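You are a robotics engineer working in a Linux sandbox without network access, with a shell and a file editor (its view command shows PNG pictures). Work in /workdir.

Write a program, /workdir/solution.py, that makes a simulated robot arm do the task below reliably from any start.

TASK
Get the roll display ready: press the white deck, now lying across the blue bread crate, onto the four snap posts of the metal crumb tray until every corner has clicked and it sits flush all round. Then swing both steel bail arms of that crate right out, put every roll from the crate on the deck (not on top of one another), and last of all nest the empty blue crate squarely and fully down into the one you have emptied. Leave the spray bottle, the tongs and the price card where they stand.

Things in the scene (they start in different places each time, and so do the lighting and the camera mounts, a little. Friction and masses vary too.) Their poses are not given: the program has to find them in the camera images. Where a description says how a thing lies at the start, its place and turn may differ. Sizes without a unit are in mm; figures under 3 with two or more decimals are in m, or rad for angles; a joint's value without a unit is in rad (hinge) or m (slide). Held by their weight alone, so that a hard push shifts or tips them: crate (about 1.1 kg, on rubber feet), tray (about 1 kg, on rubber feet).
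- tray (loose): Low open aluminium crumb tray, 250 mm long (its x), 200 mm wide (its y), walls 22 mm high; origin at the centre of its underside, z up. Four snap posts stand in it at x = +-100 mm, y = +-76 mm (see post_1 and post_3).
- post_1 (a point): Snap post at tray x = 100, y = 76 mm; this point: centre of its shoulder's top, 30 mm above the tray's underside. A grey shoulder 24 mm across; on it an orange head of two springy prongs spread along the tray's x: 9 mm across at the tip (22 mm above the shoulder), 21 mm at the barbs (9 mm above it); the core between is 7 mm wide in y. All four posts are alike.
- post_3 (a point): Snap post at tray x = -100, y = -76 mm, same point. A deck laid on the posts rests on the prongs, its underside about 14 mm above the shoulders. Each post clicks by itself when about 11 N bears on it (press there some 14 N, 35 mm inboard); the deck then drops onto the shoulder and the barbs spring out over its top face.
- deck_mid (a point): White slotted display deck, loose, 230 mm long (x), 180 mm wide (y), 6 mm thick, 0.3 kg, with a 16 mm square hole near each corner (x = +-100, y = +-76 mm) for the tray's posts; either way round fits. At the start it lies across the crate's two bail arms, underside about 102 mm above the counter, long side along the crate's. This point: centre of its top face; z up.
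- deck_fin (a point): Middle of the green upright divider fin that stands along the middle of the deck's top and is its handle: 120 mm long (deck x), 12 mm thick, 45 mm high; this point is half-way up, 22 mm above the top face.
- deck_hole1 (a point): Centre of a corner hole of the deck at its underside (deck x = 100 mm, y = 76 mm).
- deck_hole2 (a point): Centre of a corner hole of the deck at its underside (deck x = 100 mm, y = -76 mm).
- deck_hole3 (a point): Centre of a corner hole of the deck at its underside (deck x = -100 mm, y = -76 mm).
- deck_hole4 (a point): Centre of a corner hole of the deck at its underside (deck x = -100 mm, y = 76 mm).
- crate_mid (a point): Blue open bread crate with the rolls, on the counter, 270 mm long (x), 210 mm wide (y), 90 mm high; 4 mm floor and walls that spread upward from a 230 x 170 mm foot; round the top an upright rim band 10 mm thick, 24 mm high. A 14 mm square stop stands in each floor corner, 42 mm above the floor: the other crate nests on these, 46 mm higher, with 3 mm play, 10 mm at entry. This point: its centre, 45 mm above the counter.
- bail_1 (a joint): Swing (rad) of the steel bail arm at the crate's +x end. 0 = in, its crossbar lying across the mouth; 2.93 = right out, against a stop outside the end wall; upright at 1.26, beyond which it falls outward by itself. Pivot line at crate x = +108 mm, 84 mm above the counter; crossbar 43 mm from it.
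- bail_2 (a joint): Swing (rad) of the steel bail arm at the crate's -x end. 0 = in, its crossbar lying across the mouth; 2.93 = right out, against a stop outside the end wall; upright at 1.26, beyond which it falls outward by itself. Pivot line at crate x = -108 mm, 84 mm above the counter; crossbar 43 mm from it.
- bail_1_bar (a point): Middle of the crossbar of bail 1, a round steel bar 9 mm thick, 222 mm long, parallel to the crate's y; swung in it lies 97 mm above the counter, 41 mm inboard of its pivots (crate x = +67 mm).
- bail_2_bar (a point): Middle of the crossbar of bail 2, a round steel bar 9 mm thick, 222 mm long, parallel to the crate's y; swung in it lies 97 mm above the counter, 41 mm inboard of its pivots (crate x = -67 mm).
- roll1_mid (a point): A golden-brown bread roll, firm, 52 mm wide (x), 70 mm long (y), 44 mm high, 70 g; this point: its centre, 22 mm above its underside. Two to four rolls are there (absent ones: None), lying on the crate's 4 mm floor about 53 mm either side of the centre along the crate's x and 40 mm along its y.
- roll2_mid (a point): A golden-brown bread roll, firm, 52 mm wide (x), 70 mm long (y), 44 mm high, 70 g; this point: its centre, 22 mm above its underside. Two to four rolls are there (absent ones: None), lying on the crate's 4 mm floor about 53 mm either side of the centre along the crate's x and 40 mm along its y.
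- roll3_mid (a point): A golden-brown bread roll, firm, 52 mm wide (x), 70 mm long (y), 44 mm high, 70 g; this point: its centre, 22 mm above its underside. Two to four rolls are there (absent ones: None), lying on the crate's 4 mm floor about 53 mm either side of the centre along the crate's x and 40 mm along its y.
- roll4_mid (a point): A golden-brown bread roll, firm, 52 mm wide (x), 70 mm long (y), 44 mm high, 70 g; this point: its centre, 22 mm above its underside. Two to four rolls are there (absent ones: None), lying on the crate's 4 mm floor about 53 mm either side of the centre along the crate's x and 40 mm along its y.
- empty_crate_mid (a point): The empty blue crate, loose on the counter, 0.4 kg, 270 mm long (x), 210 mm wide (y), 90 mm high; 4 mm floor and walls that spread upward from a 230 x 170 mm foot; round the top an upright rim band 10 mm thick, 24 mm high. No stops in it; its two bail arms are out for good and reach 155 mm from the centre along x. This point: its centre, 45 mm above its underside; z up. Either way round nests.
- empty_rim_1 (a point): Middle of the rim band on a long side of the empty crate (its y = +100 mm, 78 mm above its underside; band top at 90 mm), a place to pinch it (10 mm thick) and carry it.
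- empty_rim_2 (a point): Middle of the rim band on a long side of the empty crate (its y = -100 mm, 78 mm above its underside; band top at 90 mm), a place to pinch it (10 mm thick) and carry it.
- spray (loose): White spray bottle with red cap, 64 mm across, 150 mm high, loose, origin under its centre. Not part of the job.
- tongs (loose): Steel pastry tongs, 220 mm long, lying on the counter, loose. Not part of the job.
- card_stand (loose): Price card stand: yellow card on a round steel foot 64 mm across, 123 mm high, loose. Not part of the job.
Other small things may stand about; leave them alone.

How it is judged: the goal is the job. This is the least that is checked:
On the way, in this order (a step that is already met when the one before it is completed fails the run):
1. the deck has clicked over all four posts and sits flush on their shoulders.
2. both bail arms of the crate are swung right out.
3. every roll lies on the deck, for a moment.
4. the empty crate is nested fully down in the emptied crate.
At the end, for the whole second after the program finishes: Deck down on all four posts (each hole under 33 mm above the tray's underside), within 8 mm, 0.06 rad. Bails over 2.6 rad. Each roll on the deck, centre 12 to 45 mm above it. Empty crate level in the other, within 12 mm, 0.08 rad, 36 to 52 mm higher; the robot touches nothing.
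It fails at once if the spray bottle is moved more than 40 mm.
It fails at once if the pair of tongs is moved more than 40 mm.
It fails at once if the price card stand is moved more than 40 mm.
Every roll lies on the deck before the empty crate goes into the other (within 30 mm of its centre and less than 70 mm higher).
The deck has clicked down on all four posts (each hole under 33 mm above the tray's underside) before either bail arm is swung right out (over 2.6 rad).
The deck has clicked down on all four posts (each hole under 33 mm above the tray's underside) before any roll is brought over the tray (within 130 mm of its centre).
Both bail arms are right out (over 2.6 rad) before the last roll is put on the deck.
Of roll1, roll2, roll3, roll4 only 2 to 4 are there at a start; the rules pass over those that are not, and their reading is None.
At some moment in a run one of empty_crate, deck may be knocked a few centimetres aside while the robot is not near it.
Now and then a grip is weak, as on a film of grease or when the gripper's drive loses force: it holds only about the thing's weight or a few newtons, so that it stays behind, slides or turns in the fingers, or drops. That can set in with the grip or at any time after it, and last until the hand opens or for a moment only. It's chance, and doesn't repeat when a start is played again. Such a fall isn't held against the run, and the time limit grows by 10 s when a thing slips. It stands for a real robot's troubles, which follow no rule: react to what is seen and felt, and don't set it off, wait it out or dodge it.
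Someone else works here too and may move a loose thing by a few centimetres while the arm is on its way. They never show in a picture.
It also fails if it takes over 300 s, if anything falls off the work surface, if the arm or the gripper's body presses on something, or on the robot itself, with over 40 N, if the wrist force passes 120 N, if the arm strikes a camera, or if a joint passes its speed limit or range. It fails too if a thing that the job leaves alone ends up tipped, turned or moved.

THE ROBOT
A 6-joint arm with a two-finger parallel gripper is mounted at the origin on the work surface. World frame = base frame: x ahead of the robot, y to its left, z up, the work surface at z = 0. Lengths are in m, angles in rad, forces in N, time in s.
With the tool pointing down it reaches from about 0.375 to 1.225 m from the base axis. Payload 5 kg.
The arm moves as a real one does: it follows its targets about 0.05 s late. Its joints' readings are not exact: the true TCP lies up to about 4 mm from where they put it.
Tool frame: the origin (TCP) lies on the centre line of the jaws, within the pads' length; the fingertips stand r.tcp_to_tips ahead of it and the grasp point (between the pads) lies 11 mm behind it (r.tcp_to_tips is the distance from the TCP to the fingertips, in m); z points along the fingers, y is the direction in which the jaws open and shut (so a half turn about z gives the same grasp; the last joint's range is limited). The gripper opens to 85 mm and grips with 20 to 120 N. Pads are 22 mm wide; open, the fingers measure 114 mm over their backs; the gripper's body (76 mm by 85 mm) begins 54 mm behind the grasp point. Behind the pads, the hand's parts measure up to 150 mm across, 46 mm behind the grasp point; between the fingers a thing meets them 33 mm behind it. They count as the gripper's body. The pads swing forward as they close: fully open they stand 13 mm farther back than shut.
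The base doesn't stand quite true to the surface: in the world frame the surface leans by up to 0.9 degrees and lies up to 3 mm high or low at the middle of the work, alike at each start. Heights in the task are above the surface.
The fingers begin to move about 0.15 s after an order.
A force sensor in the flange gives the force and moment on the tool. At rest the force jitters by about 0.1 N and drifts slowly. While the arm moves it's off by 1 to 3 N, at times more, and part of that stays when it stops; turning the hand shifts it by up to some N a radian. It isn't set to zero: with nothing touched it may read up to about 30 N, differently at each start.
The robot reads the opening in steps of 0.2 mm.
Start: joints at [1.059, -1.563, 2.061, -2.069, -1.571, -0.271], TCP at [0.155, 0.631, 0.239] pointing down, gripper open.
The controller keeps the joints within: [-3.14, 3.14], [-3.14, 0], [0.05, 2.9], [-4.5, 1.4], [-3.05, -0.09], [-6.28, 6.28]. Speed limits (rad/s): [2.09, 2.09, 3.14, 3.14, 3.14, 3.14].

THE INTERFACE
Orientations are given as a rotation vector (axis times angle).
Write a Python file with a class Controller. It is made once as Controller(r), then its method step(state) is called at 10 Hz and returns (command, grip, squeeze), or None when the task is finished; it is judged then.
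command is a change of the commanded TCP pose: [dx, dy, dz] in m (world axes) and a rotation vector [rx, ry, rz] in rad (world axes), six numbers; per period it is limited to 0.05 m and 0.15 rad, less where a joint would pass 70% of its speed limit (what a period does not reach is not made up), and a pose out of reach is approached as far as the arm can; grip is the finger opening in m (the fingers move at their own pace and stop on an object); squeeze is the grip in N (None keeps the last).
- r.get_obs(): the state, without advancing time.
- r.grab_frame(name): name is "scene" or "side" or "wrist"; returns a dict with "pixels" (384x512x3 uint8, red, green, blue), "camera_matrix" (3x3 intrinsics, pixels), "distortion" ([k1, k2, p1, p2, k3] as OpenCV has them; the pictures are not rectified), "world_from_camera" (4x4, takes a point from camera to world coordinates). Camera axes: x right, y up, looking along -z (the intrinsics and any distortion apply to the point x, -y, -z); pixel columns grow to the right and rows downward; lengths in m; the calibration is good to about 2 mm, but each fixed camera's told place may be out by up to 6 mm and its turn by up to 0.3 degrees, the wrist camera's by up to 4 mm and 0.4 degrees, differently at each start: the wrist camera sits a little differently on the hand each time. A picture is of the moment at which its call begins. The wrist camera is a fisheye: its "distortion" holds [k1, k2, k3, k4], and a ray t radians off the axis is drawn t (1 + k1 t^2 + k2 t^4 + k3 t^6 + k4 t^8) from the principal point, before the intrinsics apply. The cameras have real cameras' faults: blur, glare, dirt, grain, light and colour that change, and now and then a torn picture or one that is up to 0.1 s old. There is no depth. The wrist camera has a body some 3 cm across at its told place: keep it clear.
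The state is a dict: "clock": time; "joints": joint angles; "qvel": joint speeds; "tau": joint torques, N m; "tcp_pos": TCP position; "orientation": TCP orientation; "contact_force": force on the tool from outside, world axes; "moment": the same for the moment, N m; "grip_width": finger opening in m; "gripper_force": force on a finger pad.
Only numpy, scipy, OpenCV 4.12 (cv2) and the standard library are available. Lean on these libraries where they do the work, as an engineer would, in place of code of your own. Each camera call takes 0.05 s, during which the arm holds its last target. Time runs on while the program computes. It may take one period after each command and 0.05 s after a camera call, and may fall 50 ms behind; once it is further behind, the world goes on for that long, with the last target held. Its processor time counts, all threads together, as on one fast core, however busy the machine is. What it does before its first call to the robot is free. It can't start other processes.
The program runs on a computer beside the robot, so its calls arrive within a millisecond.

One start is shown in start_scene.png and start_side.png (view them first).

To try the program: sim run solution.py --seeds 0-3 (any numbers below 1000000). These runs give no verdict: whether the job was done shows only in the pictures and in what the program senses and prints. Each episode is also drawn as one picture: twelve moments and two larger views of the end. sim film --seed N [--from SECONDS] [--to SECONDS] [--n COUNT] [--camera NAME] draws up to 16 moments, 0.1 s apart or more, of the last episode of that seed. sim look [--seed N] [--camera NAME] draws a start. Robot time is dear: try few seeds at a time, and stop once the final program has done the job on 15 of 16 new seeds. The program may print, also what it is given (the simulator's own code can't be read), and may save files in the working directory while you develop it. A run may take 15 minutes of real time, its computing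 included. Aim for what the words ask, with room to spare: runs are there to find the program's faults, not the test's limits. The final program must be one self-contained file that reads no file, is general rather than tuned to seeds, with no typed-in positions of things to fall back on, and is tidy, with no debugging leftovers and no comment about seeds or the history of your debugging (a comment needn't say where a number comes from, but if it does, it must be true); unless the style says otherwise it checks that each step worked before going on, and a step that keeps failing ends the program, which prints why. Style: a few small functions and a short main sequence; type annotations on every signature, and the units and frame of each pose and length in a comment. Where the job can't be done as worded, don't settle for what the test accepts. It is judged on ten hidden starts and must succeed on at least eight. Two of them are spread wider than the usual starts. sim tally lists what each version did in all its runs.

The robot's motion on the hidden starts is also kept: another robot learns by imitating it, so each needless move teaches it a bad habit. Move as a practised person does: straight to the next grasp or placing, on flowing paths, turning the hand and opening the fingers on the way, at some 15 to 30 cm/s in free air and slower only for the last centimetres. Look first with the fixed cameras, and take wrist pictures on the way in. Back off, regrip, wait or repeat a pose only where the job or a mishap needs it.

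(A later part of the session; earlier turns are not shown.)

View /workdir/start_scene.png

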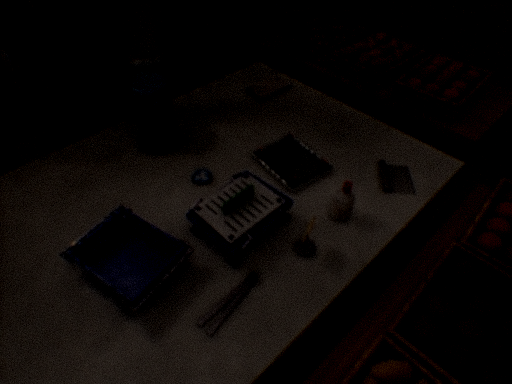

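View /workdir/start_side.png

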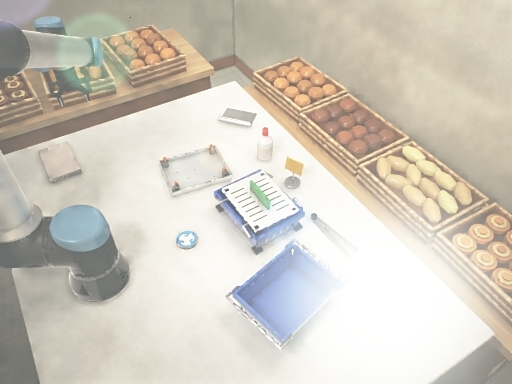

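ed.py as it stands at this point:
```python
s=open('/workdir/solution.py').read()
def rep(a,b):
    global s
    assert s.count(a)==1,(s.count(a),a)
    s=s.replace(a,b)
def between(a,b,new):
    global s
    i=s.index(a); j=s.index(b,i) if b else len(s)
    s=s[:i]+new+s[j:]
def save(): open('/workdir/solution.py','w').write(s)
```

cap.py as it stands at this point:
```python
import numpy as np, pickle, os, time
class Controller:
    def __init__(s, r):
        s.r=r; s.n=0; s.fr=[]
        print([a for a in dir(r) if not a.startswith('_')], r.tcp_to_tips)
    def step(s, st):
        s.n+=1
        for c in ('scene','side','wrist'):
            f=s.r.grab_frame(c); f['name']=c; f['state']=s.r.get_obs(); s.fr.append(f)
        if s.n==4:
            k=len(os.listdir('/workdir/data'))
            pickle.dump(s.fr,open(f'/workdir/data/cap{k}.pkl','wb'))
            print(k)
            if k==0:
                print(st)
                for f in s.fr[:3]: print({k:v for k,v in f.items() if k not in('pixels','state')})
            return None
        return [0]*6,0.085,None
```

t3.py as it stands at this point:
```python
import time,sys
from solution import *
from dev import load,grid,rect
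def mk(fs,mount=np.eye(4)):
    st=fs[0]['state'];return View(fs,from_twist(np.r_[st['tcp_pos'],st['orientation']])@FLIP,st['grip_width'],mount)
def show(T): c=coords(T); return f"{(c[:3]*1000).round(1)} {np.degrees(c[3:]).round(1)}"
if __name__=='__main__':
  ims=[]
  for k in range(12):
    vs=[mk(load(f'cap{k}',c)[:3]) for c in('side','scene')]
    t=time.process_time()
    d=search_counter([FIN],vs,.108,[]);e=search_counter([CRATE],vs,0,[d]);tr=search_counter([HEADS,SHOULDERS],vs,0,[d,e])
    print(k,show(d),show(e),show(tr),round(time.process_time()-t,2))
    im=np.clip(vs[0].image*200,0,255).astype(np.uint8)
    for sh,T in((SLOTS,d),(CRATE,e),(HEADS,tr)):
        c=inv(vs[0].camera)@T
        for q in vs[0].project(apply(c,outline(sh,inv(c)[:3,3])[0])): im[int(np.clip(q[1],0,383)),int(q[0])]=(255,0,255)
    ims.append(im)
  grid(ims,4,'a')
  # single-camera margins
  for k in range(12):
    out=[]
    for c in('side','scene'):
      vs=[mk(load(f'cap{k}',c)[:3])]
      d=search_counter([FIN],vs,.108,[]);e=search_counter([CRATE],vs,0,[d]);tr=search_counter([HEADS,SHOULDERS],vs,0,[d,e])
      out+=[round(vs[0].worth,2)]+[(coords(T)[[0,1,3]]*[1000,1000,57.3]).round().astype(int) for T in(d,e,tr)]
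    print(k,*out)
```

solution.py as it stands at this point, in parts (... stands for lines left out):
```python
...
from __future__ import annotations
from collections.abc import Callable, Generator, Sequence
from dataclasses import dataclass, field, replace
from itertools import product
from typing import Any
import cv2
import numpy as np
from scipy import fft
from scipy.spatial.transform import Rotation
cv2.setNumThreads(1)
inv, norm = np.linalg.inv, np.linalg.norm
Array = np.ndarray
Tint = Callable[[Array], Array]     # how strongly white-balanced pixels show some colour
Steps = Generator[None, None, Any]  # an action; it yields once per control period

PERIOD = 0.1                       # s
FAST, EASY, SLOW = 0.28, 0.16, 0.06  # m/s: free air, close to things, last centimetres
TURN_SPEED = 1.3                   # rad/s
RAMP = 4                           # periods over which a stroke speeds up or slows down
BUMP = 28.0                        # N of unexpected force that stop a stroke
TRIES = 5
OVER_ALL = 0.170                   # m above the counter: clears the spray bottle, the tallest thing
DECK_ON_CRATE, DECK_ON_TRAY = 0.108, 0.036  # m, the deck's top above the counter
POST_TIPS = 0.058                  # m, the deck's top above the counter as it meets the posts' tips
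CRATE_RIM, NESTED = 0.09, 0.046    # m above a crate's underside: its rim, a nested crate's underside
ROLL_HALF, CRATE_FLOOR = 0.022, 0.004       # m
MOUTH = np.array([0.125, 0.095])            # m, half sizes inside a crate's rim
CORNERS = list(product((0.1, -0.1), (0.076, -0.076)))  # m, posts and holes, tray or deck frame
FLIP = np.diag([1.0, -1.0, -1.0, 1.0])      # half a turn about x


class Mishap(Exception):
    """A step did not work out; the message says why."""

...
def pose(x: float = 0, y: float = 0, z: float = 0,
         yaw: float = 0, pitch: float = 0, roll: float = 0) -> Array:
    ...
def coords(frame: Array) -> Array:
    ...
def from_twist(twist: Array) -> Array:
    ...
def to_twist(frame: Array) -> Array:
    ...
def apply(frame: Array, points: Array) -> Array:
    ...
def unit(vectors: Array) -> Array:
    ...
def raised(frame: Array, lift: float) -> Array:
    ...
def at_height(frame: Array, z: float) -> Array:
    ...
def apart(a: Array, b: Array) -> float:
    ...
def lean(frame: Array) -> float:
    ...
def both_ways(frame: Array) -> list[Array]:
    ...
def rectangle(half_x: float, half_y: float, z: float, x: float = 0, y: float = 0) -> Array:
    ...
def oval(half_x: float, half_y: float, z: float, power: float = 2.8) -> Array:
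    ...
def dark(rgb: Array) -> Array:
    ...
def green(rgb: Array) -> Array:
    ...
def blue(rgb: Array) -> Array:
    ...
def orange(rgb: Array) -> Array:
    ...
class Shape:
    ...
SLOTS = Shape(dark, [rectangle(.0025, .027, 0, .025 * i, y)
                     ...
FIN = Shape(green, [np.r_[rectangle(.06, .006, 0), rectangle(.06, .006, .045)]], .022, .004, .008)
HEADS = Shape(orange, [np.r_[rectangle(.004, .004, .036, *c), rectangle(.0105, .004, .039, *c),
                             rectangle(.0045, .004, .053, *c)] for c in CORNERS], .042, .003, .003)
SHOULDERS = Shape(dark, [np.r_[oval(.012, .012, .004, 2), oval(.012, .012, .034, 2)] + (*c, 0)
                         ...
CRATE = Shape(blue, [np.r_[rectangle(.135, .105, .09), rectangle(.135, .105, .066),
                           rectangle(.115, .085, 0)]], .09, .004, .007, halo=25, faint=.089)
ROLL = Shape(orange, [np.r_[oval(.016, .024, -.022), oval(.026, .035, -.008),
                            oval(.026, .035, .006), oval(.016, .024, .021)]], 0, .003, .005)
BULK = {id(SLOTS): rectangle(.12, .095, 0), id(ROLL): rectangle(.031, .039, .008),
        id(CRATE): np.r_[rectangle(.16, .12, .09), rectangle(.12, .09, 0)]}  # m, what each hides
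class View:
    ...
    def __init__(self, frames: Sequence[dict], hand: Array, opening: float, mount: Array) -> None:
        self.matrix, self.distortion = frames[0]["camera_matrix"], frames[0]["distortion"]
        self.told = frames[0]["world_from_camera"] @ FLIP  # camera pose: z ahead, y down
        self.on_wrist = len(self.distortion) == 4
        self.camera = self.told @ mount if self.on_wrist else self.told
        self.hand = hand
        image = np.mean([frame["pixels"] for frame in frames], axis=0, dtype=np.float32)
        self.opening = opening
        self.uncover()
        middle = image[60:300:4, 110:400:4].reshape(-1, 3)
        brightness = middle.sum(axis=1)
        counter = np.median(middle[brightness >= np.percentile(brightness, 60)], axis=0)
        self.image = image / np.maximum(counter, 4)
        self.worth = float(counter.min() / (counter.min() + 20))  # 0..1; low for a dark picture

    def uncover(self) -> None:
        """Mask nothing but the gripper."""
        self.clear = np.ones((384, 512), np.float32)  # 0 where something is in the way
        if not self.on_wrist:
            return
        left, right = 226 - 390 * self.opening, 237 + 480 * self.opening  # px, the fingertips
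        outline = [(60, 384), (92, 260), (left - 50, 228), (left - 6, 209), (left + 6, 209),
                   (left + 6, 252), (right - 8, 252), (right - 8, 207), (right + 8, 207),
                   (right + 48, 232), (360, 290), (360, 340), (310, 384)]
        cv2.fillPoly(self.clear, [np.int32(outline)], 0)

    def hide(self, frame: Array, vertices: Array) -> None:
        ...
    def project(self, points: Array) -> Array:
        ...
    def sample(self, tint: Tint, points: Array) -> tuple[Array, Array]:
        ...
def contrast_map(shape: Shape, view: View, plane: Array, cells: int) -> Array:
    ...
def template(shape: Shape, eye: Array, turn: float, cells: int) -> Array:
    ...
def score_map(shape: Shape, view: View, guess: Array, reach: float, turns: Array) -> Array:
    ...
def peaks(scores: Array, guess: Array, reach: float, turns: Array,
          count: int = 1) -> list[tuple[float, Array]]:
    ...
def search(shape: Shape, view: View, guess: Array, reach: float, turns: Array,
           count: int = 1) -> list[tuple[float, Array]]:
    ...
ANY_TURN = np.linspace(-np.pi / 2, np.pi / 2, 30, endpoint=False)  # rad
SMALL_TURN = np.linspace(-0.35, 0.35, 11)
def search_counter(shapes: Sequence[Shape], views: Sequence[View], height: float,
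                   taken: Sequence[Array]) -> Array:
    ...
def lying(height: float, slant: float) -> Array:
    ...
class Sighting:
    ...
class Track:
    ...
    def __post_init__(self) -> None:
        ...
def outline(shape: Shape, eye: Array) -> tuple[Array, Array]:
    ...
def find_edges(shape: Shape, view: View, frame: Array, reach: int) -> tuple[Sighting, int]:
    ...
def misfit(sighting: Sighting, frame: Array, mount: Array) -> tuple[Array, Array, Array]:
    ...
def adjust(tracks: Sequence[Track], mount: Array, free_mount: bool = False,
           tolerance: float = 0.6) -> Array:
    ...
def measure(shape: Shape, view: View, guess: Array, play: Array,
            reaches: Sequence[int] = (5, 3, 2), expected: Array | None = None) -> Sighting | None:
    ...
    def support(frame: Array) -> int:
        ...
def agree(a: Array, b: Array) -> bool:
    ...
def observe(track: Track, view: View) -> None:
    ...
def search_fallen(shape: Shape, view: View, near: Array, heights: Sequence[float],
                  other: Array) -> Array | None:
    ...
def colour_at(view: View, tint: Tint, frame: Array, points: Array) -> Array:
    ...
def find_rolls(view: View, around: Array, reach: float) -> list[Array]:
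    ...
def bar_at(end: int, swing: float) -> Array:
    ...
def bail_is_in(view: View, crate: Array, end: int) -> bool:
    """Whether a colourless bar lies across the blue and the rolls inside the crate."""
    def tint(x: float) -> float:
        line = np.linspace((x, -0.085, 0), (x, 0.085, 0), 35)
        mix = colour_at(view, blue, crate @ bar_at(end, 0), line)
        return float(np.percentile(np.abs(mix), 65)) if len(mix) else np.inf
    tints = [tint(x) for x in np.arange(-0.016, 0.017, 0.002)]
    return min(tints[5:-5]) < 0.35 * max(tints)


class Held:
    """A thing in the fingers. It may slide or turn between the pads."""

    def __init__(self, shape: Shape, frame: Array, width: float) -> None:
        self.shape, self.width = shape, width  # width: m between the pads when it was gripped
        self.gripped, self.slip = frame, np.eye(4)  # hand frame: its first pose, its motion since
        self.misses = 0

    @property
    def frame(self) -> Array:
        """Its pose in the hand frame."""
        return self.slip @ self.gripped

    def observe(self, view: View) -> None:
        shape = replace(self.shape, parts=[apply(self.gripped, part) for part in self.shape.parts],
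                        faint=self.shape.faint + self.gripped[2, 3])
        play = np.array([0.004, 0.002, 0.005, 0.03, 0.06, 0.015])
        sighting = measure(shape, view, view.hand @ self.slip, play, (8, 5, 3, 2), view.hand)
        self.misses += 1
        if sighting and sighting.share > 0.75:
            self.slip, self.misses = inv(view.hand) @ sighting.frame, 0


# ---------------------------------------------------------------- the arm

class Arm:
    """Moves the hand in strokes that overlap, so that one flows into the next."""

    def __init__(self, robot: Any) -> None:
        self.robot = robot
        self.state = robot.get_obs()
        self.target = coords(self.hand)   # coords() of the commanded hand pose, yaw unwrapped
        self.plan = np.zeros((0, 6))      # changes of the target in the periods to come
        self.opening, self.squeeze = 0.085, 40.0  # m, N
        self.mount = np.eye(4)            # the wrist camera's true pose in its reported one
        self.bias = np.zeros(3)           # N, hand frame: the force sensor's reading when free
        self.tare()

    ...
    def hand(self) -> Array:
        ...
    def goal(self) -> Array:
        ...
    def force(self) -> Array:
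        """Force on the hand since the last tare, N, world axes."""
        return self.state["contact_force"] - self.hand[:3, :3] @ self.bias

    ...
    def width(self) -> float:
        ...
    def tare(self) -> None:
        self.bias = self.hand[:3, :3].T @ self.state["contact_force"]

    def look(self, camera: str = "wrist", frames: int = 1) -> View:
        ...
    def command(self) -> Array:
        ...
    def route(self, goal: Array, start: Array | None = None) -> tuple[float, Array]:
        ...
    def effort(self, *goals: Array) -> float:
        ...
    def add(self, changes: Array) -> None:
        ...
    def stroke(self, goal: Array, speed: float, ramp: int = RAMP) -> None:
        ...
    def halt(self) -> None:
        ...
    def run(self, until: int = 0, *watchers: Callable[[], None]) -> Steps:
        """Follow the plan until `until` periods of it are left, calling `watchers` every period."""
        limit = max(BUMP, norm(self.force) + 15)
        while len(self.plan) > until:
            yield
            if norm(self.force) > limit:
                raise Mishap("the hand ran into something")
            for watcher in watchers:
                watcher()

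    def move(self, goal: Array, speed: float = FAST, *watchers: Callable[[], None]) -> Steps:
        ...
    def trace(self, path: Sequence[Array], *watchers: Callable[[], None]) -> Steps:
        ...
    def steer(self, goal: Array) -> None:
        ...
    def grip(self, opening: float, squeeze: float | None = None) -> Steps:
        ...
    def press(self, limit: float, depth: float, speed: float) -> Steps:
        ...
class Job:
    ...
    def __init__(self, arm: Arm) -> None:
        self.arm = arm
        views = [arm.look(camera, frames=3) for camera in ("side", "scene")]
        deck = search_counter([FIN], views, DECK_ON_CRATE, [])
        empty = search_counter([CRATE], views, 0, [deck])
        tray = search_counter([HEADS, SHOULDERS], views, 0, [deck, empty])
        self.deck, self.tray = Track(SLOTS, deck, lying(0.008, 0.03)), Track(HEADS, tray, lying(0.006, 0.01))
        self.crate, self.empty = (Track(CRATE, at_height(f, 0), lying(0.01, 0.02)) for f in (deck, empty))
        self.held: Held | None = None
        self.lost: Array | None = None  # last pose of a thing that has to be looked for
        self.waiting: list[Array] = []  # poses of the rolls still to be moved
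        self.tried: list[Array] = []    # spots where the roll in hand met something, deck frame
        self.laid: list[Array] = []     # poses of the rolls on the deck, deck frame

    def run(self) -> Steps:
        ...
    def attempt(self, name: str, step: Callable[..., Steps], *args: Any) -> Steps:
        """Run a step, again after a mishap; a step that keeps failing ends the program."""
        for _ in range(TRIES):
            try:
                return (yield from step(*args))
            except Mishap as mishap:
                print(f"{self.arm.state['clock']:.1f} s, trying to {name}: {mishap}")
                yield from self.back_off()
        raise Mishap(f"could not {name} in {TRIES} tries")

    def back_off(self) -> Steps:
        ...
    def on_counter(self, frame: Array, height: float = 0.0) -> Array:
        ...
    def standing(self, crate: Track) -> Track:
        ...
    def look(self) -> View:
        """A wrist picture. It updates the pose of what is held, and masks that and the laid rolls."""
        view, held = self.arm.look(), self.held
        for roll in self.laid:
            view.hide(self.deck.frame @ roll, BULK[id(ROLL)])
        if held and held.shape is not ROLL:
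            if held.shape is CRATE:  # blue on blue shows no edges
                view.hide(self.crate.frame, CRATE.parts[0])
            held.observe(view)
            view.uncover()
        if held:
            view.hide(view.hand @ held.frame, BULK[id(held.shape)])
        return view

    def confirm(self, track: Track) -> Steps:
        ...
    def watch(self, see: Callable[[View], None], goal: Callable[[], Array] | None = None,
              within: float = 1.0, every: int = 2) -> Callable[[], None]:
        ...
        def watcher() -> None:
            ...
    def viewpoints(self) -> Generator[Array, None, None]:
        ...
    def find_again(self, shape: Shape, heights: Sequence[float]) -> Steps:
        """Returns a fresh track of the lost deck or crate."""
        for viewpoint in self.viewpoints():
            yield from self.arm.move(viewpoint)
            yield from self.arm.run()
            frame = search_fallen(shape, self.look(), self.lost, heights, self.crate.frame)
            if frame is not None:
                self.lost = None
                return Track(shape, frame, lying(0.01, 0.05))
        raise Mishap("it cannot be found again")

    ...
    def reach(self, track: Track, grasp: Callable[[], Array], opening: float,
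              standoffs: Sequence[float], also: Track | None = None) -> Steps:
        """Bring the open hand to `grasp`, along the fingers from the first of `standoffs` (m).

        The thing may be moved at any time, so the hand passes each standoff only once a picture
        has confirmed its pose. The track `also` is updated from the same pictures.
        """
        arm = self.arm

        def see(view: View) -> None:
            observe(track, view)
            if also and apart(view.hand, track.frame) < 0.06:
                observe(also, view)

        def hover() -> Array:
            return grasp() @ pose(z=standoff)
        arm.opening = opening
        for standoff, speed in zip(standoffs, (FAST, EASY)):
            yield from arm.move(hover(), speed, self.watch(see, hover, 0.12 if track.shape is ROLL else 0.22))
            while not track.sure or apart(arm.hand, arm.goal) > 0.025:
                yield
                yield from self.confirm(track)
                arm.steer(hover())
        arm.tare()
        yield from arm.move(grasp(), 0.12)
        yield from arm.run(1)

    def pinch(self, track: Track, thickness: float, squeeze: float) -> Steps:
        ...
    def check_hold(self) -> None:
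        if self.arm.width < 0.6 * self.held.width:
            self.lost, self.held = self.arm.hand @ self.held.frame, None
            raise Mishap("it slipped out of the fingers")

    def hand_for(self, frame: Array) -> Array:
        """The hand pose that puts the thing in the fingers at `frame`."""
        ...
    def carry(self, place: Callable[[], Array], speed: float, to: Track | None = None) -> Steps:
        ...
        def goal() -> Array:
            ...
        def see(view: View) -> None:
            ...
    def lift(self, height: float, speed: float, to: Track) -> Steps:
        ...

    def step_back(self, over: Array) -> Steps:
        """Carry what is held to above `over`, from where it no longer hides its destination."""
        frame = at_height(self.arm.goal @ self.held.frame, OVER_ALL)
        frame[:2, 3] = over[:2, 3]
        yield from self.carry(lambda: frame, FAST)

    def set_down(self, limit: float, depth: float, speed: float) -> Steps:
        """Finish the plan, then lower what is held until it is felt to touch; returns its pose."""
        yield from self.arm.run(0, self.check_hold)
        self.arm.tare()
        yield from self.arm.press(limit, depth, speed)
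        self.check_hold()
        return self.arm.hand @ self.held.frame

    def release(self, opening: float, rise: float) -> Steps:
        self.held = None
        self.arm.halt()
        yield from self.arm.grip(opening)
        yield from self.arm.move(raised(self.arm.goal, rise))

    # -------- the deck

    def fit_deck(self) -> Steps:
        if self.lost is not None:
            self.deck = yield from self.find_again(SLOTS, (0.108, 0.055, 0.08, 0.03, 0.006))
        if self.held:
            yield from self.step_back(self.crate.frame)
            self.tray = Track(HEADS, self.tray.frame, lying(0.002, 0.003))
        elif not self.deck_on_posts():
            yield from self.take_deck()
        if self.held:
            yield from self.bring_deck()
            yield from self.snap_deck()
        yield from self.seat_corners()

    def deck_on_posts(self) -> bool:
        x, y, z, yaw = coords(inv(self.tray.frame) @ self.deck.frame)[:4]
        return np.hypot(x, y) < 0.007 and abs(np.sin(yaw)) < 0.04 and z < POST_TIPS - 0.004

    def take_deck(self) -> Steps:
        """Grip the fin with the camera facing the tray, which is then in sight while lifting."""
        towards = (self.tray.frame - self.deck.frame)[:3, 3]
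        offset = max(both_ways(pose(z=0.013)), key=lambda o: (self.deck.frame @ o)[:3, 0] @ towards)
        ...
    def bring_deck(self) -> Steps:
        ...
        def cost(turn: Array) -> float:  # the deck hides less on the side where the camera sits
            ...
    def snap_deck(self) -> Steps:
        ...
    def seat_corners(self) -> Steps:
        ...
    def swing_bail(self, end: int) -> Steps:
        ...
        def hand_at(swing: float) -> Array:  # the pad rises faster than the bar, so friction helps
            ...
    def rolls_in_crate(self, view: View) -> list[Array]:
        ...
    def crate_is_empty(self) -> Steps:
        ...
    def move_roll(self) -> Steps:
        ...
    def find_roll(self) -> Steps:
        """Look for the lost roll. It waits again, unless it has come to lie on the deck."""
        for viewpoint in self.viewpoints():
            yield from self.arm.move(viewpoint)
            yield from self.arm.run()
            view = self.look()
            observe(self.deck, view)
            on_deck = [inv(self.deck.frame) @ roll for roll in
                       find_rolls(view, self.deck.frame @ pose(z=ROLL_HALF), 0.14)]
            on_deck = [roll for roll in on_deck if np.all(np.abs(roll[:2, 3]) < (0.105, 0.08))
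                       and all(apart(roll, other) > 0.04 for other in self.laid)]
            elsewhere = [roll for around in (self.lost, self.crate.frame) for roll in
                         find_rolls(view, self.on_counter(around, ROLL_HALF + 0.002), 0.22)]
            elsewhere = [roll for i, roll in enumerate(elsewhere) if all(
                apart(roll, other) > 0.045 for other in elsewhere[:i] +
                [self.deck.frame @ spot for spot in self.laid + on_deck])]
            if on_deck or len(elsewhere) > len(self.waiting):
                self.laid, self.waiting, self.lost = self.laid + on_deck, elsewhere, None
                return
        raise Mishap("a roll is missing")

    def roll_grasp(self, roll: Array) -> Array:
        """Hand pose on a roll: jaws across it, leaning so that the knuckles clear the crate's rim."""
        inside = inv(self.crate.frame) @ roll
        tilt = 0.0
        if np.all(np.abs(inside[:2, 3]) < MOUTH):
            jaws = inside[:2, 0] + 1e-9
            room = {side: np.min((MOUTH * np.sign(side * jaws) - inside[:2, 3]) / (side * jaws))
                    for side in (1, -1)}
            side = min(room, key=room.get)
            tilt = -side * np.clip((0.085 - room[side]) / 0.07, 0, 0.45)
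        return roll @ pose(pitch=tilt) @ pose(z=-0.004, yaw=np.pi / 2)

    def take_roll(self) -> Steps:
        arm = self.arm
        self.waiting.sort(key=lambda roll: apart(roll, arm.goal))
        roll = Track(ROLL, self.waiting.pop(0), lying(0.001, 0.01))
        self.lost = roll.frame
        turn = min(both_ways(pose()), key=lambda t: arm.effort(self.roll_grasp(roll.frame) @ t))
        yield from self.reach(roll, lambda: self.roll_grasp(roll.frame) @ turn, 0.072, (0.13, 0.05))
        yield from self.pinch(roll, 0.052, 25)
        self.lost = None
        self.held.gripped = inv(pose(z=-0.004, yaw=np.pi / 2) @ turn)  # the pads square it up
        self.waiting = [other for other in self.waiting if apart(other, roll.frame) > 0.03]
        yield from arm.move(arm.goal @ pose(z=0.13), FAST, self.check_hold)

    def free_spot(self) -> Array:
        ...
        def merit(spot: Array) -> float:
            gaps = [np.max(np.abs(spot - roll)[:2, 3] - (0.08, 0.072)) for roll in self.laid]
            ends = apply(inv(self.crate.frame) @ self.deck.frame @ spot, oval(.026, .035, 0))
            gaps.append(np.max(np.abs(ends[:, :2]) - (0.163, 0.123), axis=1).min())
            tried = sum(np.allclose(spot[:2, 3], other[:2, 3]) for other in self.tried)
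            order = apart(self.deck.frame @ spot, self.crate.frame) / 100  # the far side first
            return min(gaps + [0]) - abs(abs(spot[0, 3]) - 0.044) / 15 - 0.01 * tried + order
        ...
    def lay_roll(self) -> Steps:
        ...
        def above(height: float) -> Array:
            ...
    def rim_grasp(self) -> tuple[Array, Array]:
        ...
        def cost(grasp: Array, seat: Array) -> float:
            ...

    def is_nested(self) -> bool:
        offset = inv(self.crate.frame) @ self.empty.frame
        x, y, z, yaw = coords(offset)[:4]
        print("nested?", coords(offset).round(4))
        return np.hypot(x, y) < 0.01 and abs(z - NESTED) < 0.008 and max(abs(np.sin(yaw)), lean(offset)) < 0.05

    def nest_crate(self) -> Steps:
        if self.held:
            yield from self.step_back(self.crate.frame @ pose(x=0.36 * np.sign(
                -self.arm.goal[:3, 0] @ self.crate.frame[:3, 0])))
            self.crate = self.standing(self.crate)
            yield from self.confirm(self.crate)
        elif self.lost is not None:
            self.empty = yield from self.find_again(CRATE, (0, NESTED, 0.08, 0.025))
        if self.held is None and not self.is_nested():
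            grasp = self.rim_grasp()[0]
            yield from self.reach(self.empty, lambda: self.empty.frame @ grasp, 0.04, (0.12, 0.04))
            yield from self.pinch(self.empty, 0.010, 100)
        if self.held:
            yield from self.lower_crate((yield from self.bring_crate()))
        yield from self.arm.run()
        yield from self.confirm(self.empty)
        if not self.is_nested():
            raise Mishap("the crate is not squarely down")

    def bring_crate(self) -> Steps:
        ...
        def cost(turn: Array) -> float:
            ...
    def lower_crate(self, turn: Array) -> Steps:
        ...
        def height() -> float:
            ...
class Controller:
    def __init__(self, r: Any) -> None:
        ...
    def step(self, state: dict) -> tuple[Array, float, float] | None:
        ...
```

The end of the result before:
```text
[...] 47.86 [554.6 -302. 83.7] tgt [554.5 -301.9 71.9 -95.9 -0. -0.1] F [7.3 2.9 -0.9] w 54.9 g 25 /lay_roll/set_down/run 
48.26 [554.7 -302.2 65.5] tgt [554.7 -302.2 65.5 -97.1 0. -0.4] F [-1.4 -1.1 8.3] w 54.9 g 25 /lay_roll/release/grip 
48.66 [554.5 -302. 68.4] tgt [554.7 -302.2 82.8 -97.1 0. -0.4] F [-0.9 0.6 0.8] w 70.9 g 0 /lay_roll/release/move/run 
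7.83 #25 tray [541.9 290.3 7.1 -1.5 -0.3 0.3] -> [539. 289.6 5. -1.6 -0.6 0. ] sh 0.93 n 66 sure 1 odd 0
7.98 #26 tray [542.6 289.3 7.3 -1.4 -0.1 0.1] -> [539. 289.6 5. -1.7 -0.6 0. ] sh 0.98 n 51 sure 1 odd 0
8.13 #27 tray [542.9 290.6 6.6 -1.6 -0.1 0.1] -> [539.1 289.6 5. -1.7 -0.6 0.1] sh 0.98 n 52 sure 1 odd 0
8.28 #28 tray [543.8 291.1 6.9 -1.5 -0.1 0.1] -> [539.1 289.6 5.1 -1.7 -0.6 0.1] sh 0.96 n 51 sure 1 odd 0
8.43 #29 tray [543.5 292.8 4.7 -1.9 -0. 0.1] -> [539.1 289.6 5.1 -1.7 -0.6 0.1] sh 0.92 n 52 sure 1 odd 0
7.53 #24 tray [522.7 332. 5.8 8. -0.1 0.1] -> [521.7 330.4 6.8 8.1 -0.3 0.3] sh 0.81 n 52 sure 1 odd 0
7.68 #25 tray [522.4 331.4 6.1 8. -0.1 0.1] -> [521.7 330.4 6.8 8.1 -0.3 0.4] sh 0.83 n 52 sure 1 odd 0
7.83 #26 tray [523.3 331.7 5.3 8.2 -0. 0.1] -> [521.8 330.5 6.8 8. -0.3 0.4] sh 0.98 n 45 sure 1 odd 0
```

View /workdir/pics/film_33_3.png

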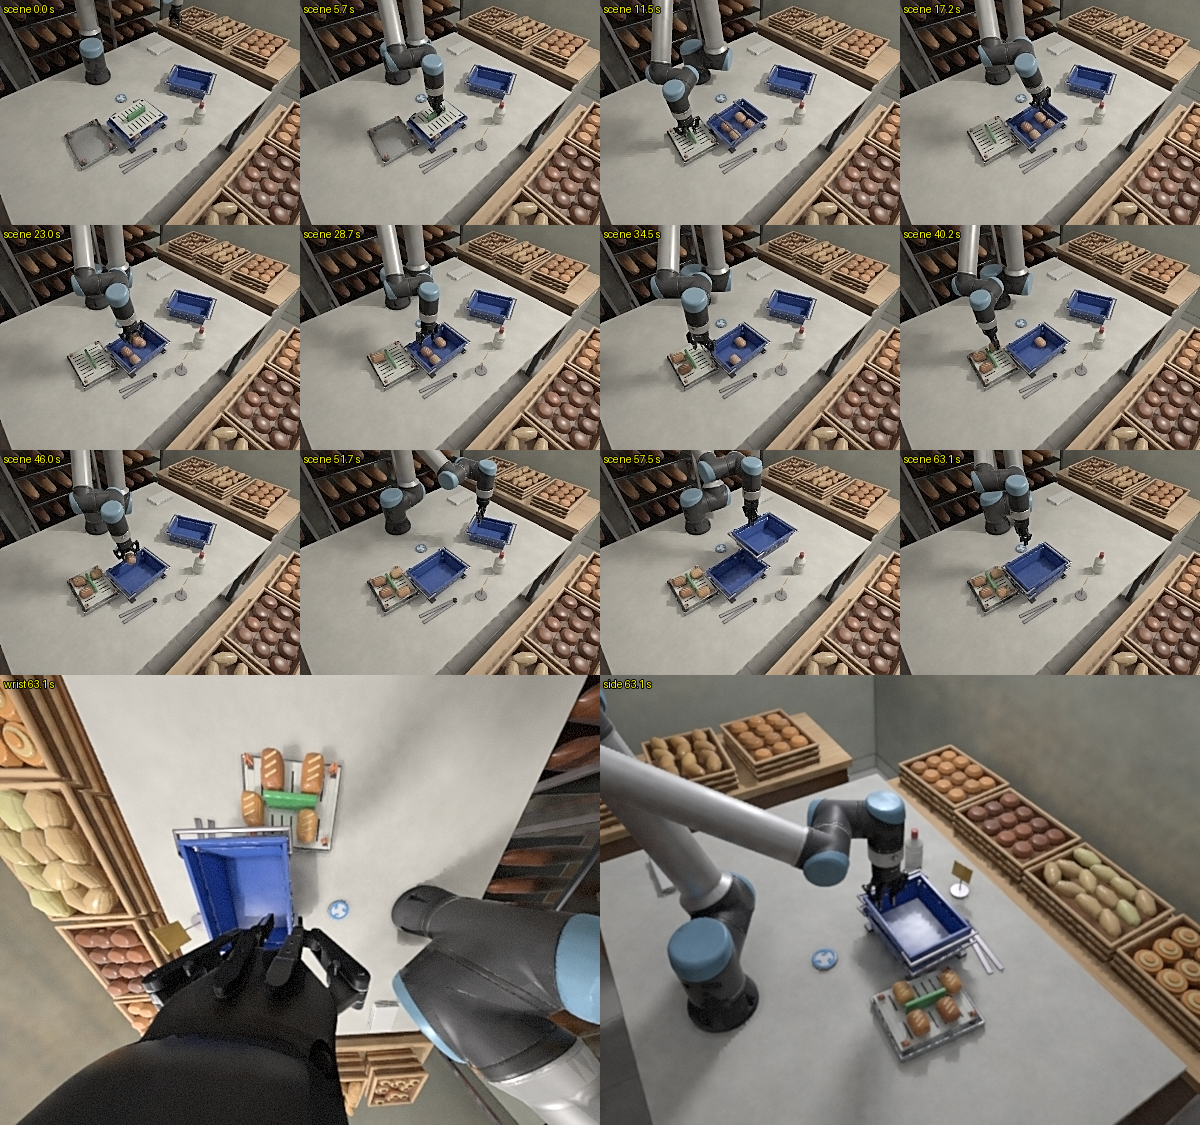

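```bash
cd /workdir; python3 - <<'E'
from ed import *
rep("BUMP = 28.0                        # N of unexpected force that stop a stroke","BUMP = 18.0                        # N of sudden force that stop a stroke")
rep("""        self.bias = np.zeros(3)           # N, hand frame: the force sensor's reading when free
        self.tare()
""","""        self.zero = np.zeros(3)           # N, world axes: the force sensor's reading when free
""")
rep("""        return self.state["contact_force"] - self.hand[:3, :3] @ self.bias""","""        return self.state["contact_force"] - self.zero""")
rep("""        self.bias = self.hand[:3, :3].T @ self.state["contact_force"]""","""        self.zero = self.state["contact_force"].copy()""")
rep("""        limit = max(BUMP, norm(self.force) + 15)
        while len(self.plan) > until:
            yield
            if norm(self.force) > limit:
                raise Mishap("the hand ran into something")
""","""        calm = self.force  # follows the sensor's slow drift as the hand turns
        while len(self.plan) > until:
            yield
            if norm(self.force - calm) > BUMP:
                raise Mishap("the hand ran into something")
            calm += np.clip(self.force - calm, -3, 3)
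""")
rep("        arm.tare()\n        yield from arm.move(grasp(), 0.12)\n","        yield from arm.move(grasp(), SLOW if self.mishaps else 0.12)\n")
rep("0.28, 0.16, 0.06  #","0.28, 0.16, 0.04  #")
rep("        for _ in range(TRIES):\n            try:","        for self.mishaps in range(TRIES):\n            try:")
rep("        self.held: Held | None = None\n","        self.mishaps = 0                # in the present step\n        self.held: Held | None = None\n")
between("        sighting = measure(shape, view, view.hand @ self.slip","# ---------------------------------------------------------------- the arm",'''        self.misses += 1
        for jolt in self.JOLTS:
            sighting = measure(shape, view, view.hand @ jolt @ self.slip, play, (8, 5, 3, 2), view.hand)
            if sighting and sighting.share > 0.75:
                self.slip, self.misses = inv(view.hand) @ sighting.frame, 0
                return


''')
rep('''between the pads."""

    def __init__(self, shape''','''between the pads."""
    JOLTS = [pose(), pose(z=-0.012), pose(z=-0.024)] + [  # hand frame: how it may have moved
        pose(**{axis: angle}) for angle in (0.12, -0.12, 0.26, -0.26) for axis in ("roll", "pitch")]

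    def __init__(self, shape''')
between("        if held and held.shape is not ROLL:","        if held:\n            view.hide",'''        if held and held.shape is SLOTS:
            held.observe(view)
        elif held and held.shape is CRATE and apart(view.hand @ held.frame, self.crate.frame) > 0.3:
            held.observe(view)  # only away from the other crate: blue on blue shows no edges
''')
between("        self.opening = opening\n        self.uncover()","        middle =","""        self.clear = np.ones(image.shape[:2], np.float32)  # 0 where something is in the way
        if self.on_wrist:
            self.hide_gripper(opening)
""")
between("    def uncover(","        outline = [(60","""    def hide_gripper(self, opening: float) -> None:
        left, right = 226 - 390 * opening, 237 + 480 * opening  # px, the fingertips' columns
""")
rep('''            raise Mishap("it slipped out of the fingers")
''','''            raise Mishap("it slipped out of the fingers")
        if self.held.askew:
            raise Mishap("it has turned in the fingers")
''')
rep("    def observe(self, view: View) -> None:\n        shape = replace",'''    @property
    def askew(self) -> bool:
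        """It has turned too far, or its pose is no longer known."""
        return self.misses >= 3 or lean(self.slip) > 0.35

    def observe(self, view: View) -> None:
        shape = replace''')
rep("    def set_down(",'''    def put_back(self, origin: Array) -> Steps:
        """Set what hangs askew down where it came from, so that it can be gripped afresh."""
        arm = self.arm
        yield from arm.move(at_height(origin @ inv(self.held.gripped), arm.goal[2, 3]), EASY)
        yield from arm.run()
        arm.tare()
        yield from arm.press(15, arm.hand[2, 3] - 0.03, 0.03)
        self.lost = origin
        yield from self.release(0.06, 0.1)

    def set_down(''')
between("    def fit_deck","    def deck_on_posts",'''    def fit_deck(self) -> Steps:
        if self.held and self.held.askew:
            yield from self.put_back(self.deck.frame)
        if self.lost is not None:
            self.deck = yield from self.find_again(SLOTS, (0.108, 0.055, 0.08, 0.03, 0.006))
        if self.held is None and not self.deck_on_posts():
            yield from self.take_deck()
        if self.held:
            if self.mishaps:  # the tray may have been moved too
                yield from self.step_back(self.crate.frame)
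                self.tray = Track(HEADS, self.tray.frame, lying(0.003, 0.005))
            yield from self.bring_deck()
            yield from self.snap_deck()
        yield from self.seat_corners()

''')
rep("""    def nest_crate(self) -> Steps:
        if self.held:
""","""    def nest_crate(self) -> Steps:
        if self.held and self.held.askew:
            yield from self.put_back(self.empty.frame)
        if self.held:
""")
rep("abs(z - NESTED) < 0.008 and max(abs(np.sin(yaw)), lean(offset)) < 0.05","-0.009 < z - NESTED < 0.006 and abs(np.sin(yaw)) < 0.05 and lean(offset) < 0.035")
between("        inside = inv(self.crate.frame) @ roll\n","        return roll @ pose(pitch=tilt)",'''        along = np.linspace(-0.085, 0.085, 35)  # m along the jaws
        points = np.abs(apply(inv(self.crate.frame) @ roll, np.outer(along, (1, 0, 0))))[:, :2]
        on_rim = along[np.any(points > MOUTH, axis=1) & np.all(points < WITH_BAILS, axis=1)]
        nearest = min(on_rim, key=abs, default=0.085)
        tilt = -np.sign(nearest) * min((0.085 - abs(nearest)) / 0.06, 0.55)
''')
rep("CORNERS = list","WITH_BAILS = np.array([0.157, 0.117])       # m, its half sizes with the bails out\nCORNERS = list")
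rep("np.abs(ends[:, :2]) - (0.163, 0.123), axis=1).min())","np.abs(ends[:, :2]) - WITH_BAILS, axis=1).min() - 0.006)")
rep("""            if on_deck or len(elsewhere) > len(self.waiting):
""","""            if len(self.laid + on_deck + elsewhere) >= self.rolls_handled + len(self.waiting):
""")
rep("""        raise Mishap("a roll is missing")
""","""        raise Mishap("a roll is missing")
""")
rep("        self.lost = None\n        self.held.gripped","        self.lost, self.rolls_handled = None, len(self.laid) + 1\n        self.held.gripped")
rep("self.laid, self.waiting, self.lost = self.laid + on_deck, elsewhere, None\n","self.laid, self.waiting, self.lost = self.laid + on_deck, elsewhere, None\n                self.rolls_handled = len(self.laid)\n")
rep("        self.tried: list","        self.rolls_handled = 0          # those laid, and one that is in hand or was dropped\n        self.tried: list")
save()
E
sed -i 's/if s.n==4/if s.n==3/; s/k=len(os.listdir(.*/import hashlib; k=hashlib.md5(s.fr[1]["world_from_camera"].tobytes()).hexdigest()[:4]/; s/cap{k}/st_{k}/; s/print(\[a for.*/pass/' cap.py; time sim run cap.py --seeds 100-135 | grep -v "drawn\|peaks\|printed" | paste - - | awk '{print $2,$NF}' | tr -d ':' > data/st.txt
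cat > t7.py <<'E'
from t3 import *
ims=[]
for l in open('data/st.txt'):
    if len(l.split())<2 or len(l.split()[1])!=4: continue
    seed,k=l.split()
    vs=[mk(load(f'st_{k}',c)[:3]) for c in('side','scene')]
    d=search_counter([FIN],vs,.108,[]);e=search_counter([CRATE],vs,0,[d]);tr=search_counter([HEADS,SHOULDERS],vs,0,[d,e])
    im=np.clip(vs[0].image*200,0,255).astype(np.uint8)
    for sh,T in((SLOTS,d),(CRATE,e),(HEADS,tr)):
        c=inv(vs[0].camera)@T
        for q in vs[0].project(apply(c,outline(sh,inv(c)[:3,3])[0])): im[int(np.clip(q[1],0,383)),int(np.clip(q[0],0,511))]=(255,0,255)
    im=im[84:,110:400].copy(); cv2.putText(im,seed,(3,18),0,.6,(255,0,0),2); ims.append(im)
grid(ims,8,'a')
E
OMP_NUM_THREADS=1 python3 t7.py
```

View /workdir/pics/a.png

```text

real	2m43.344s
user	0m0.054s
sys	0m0.031s
```

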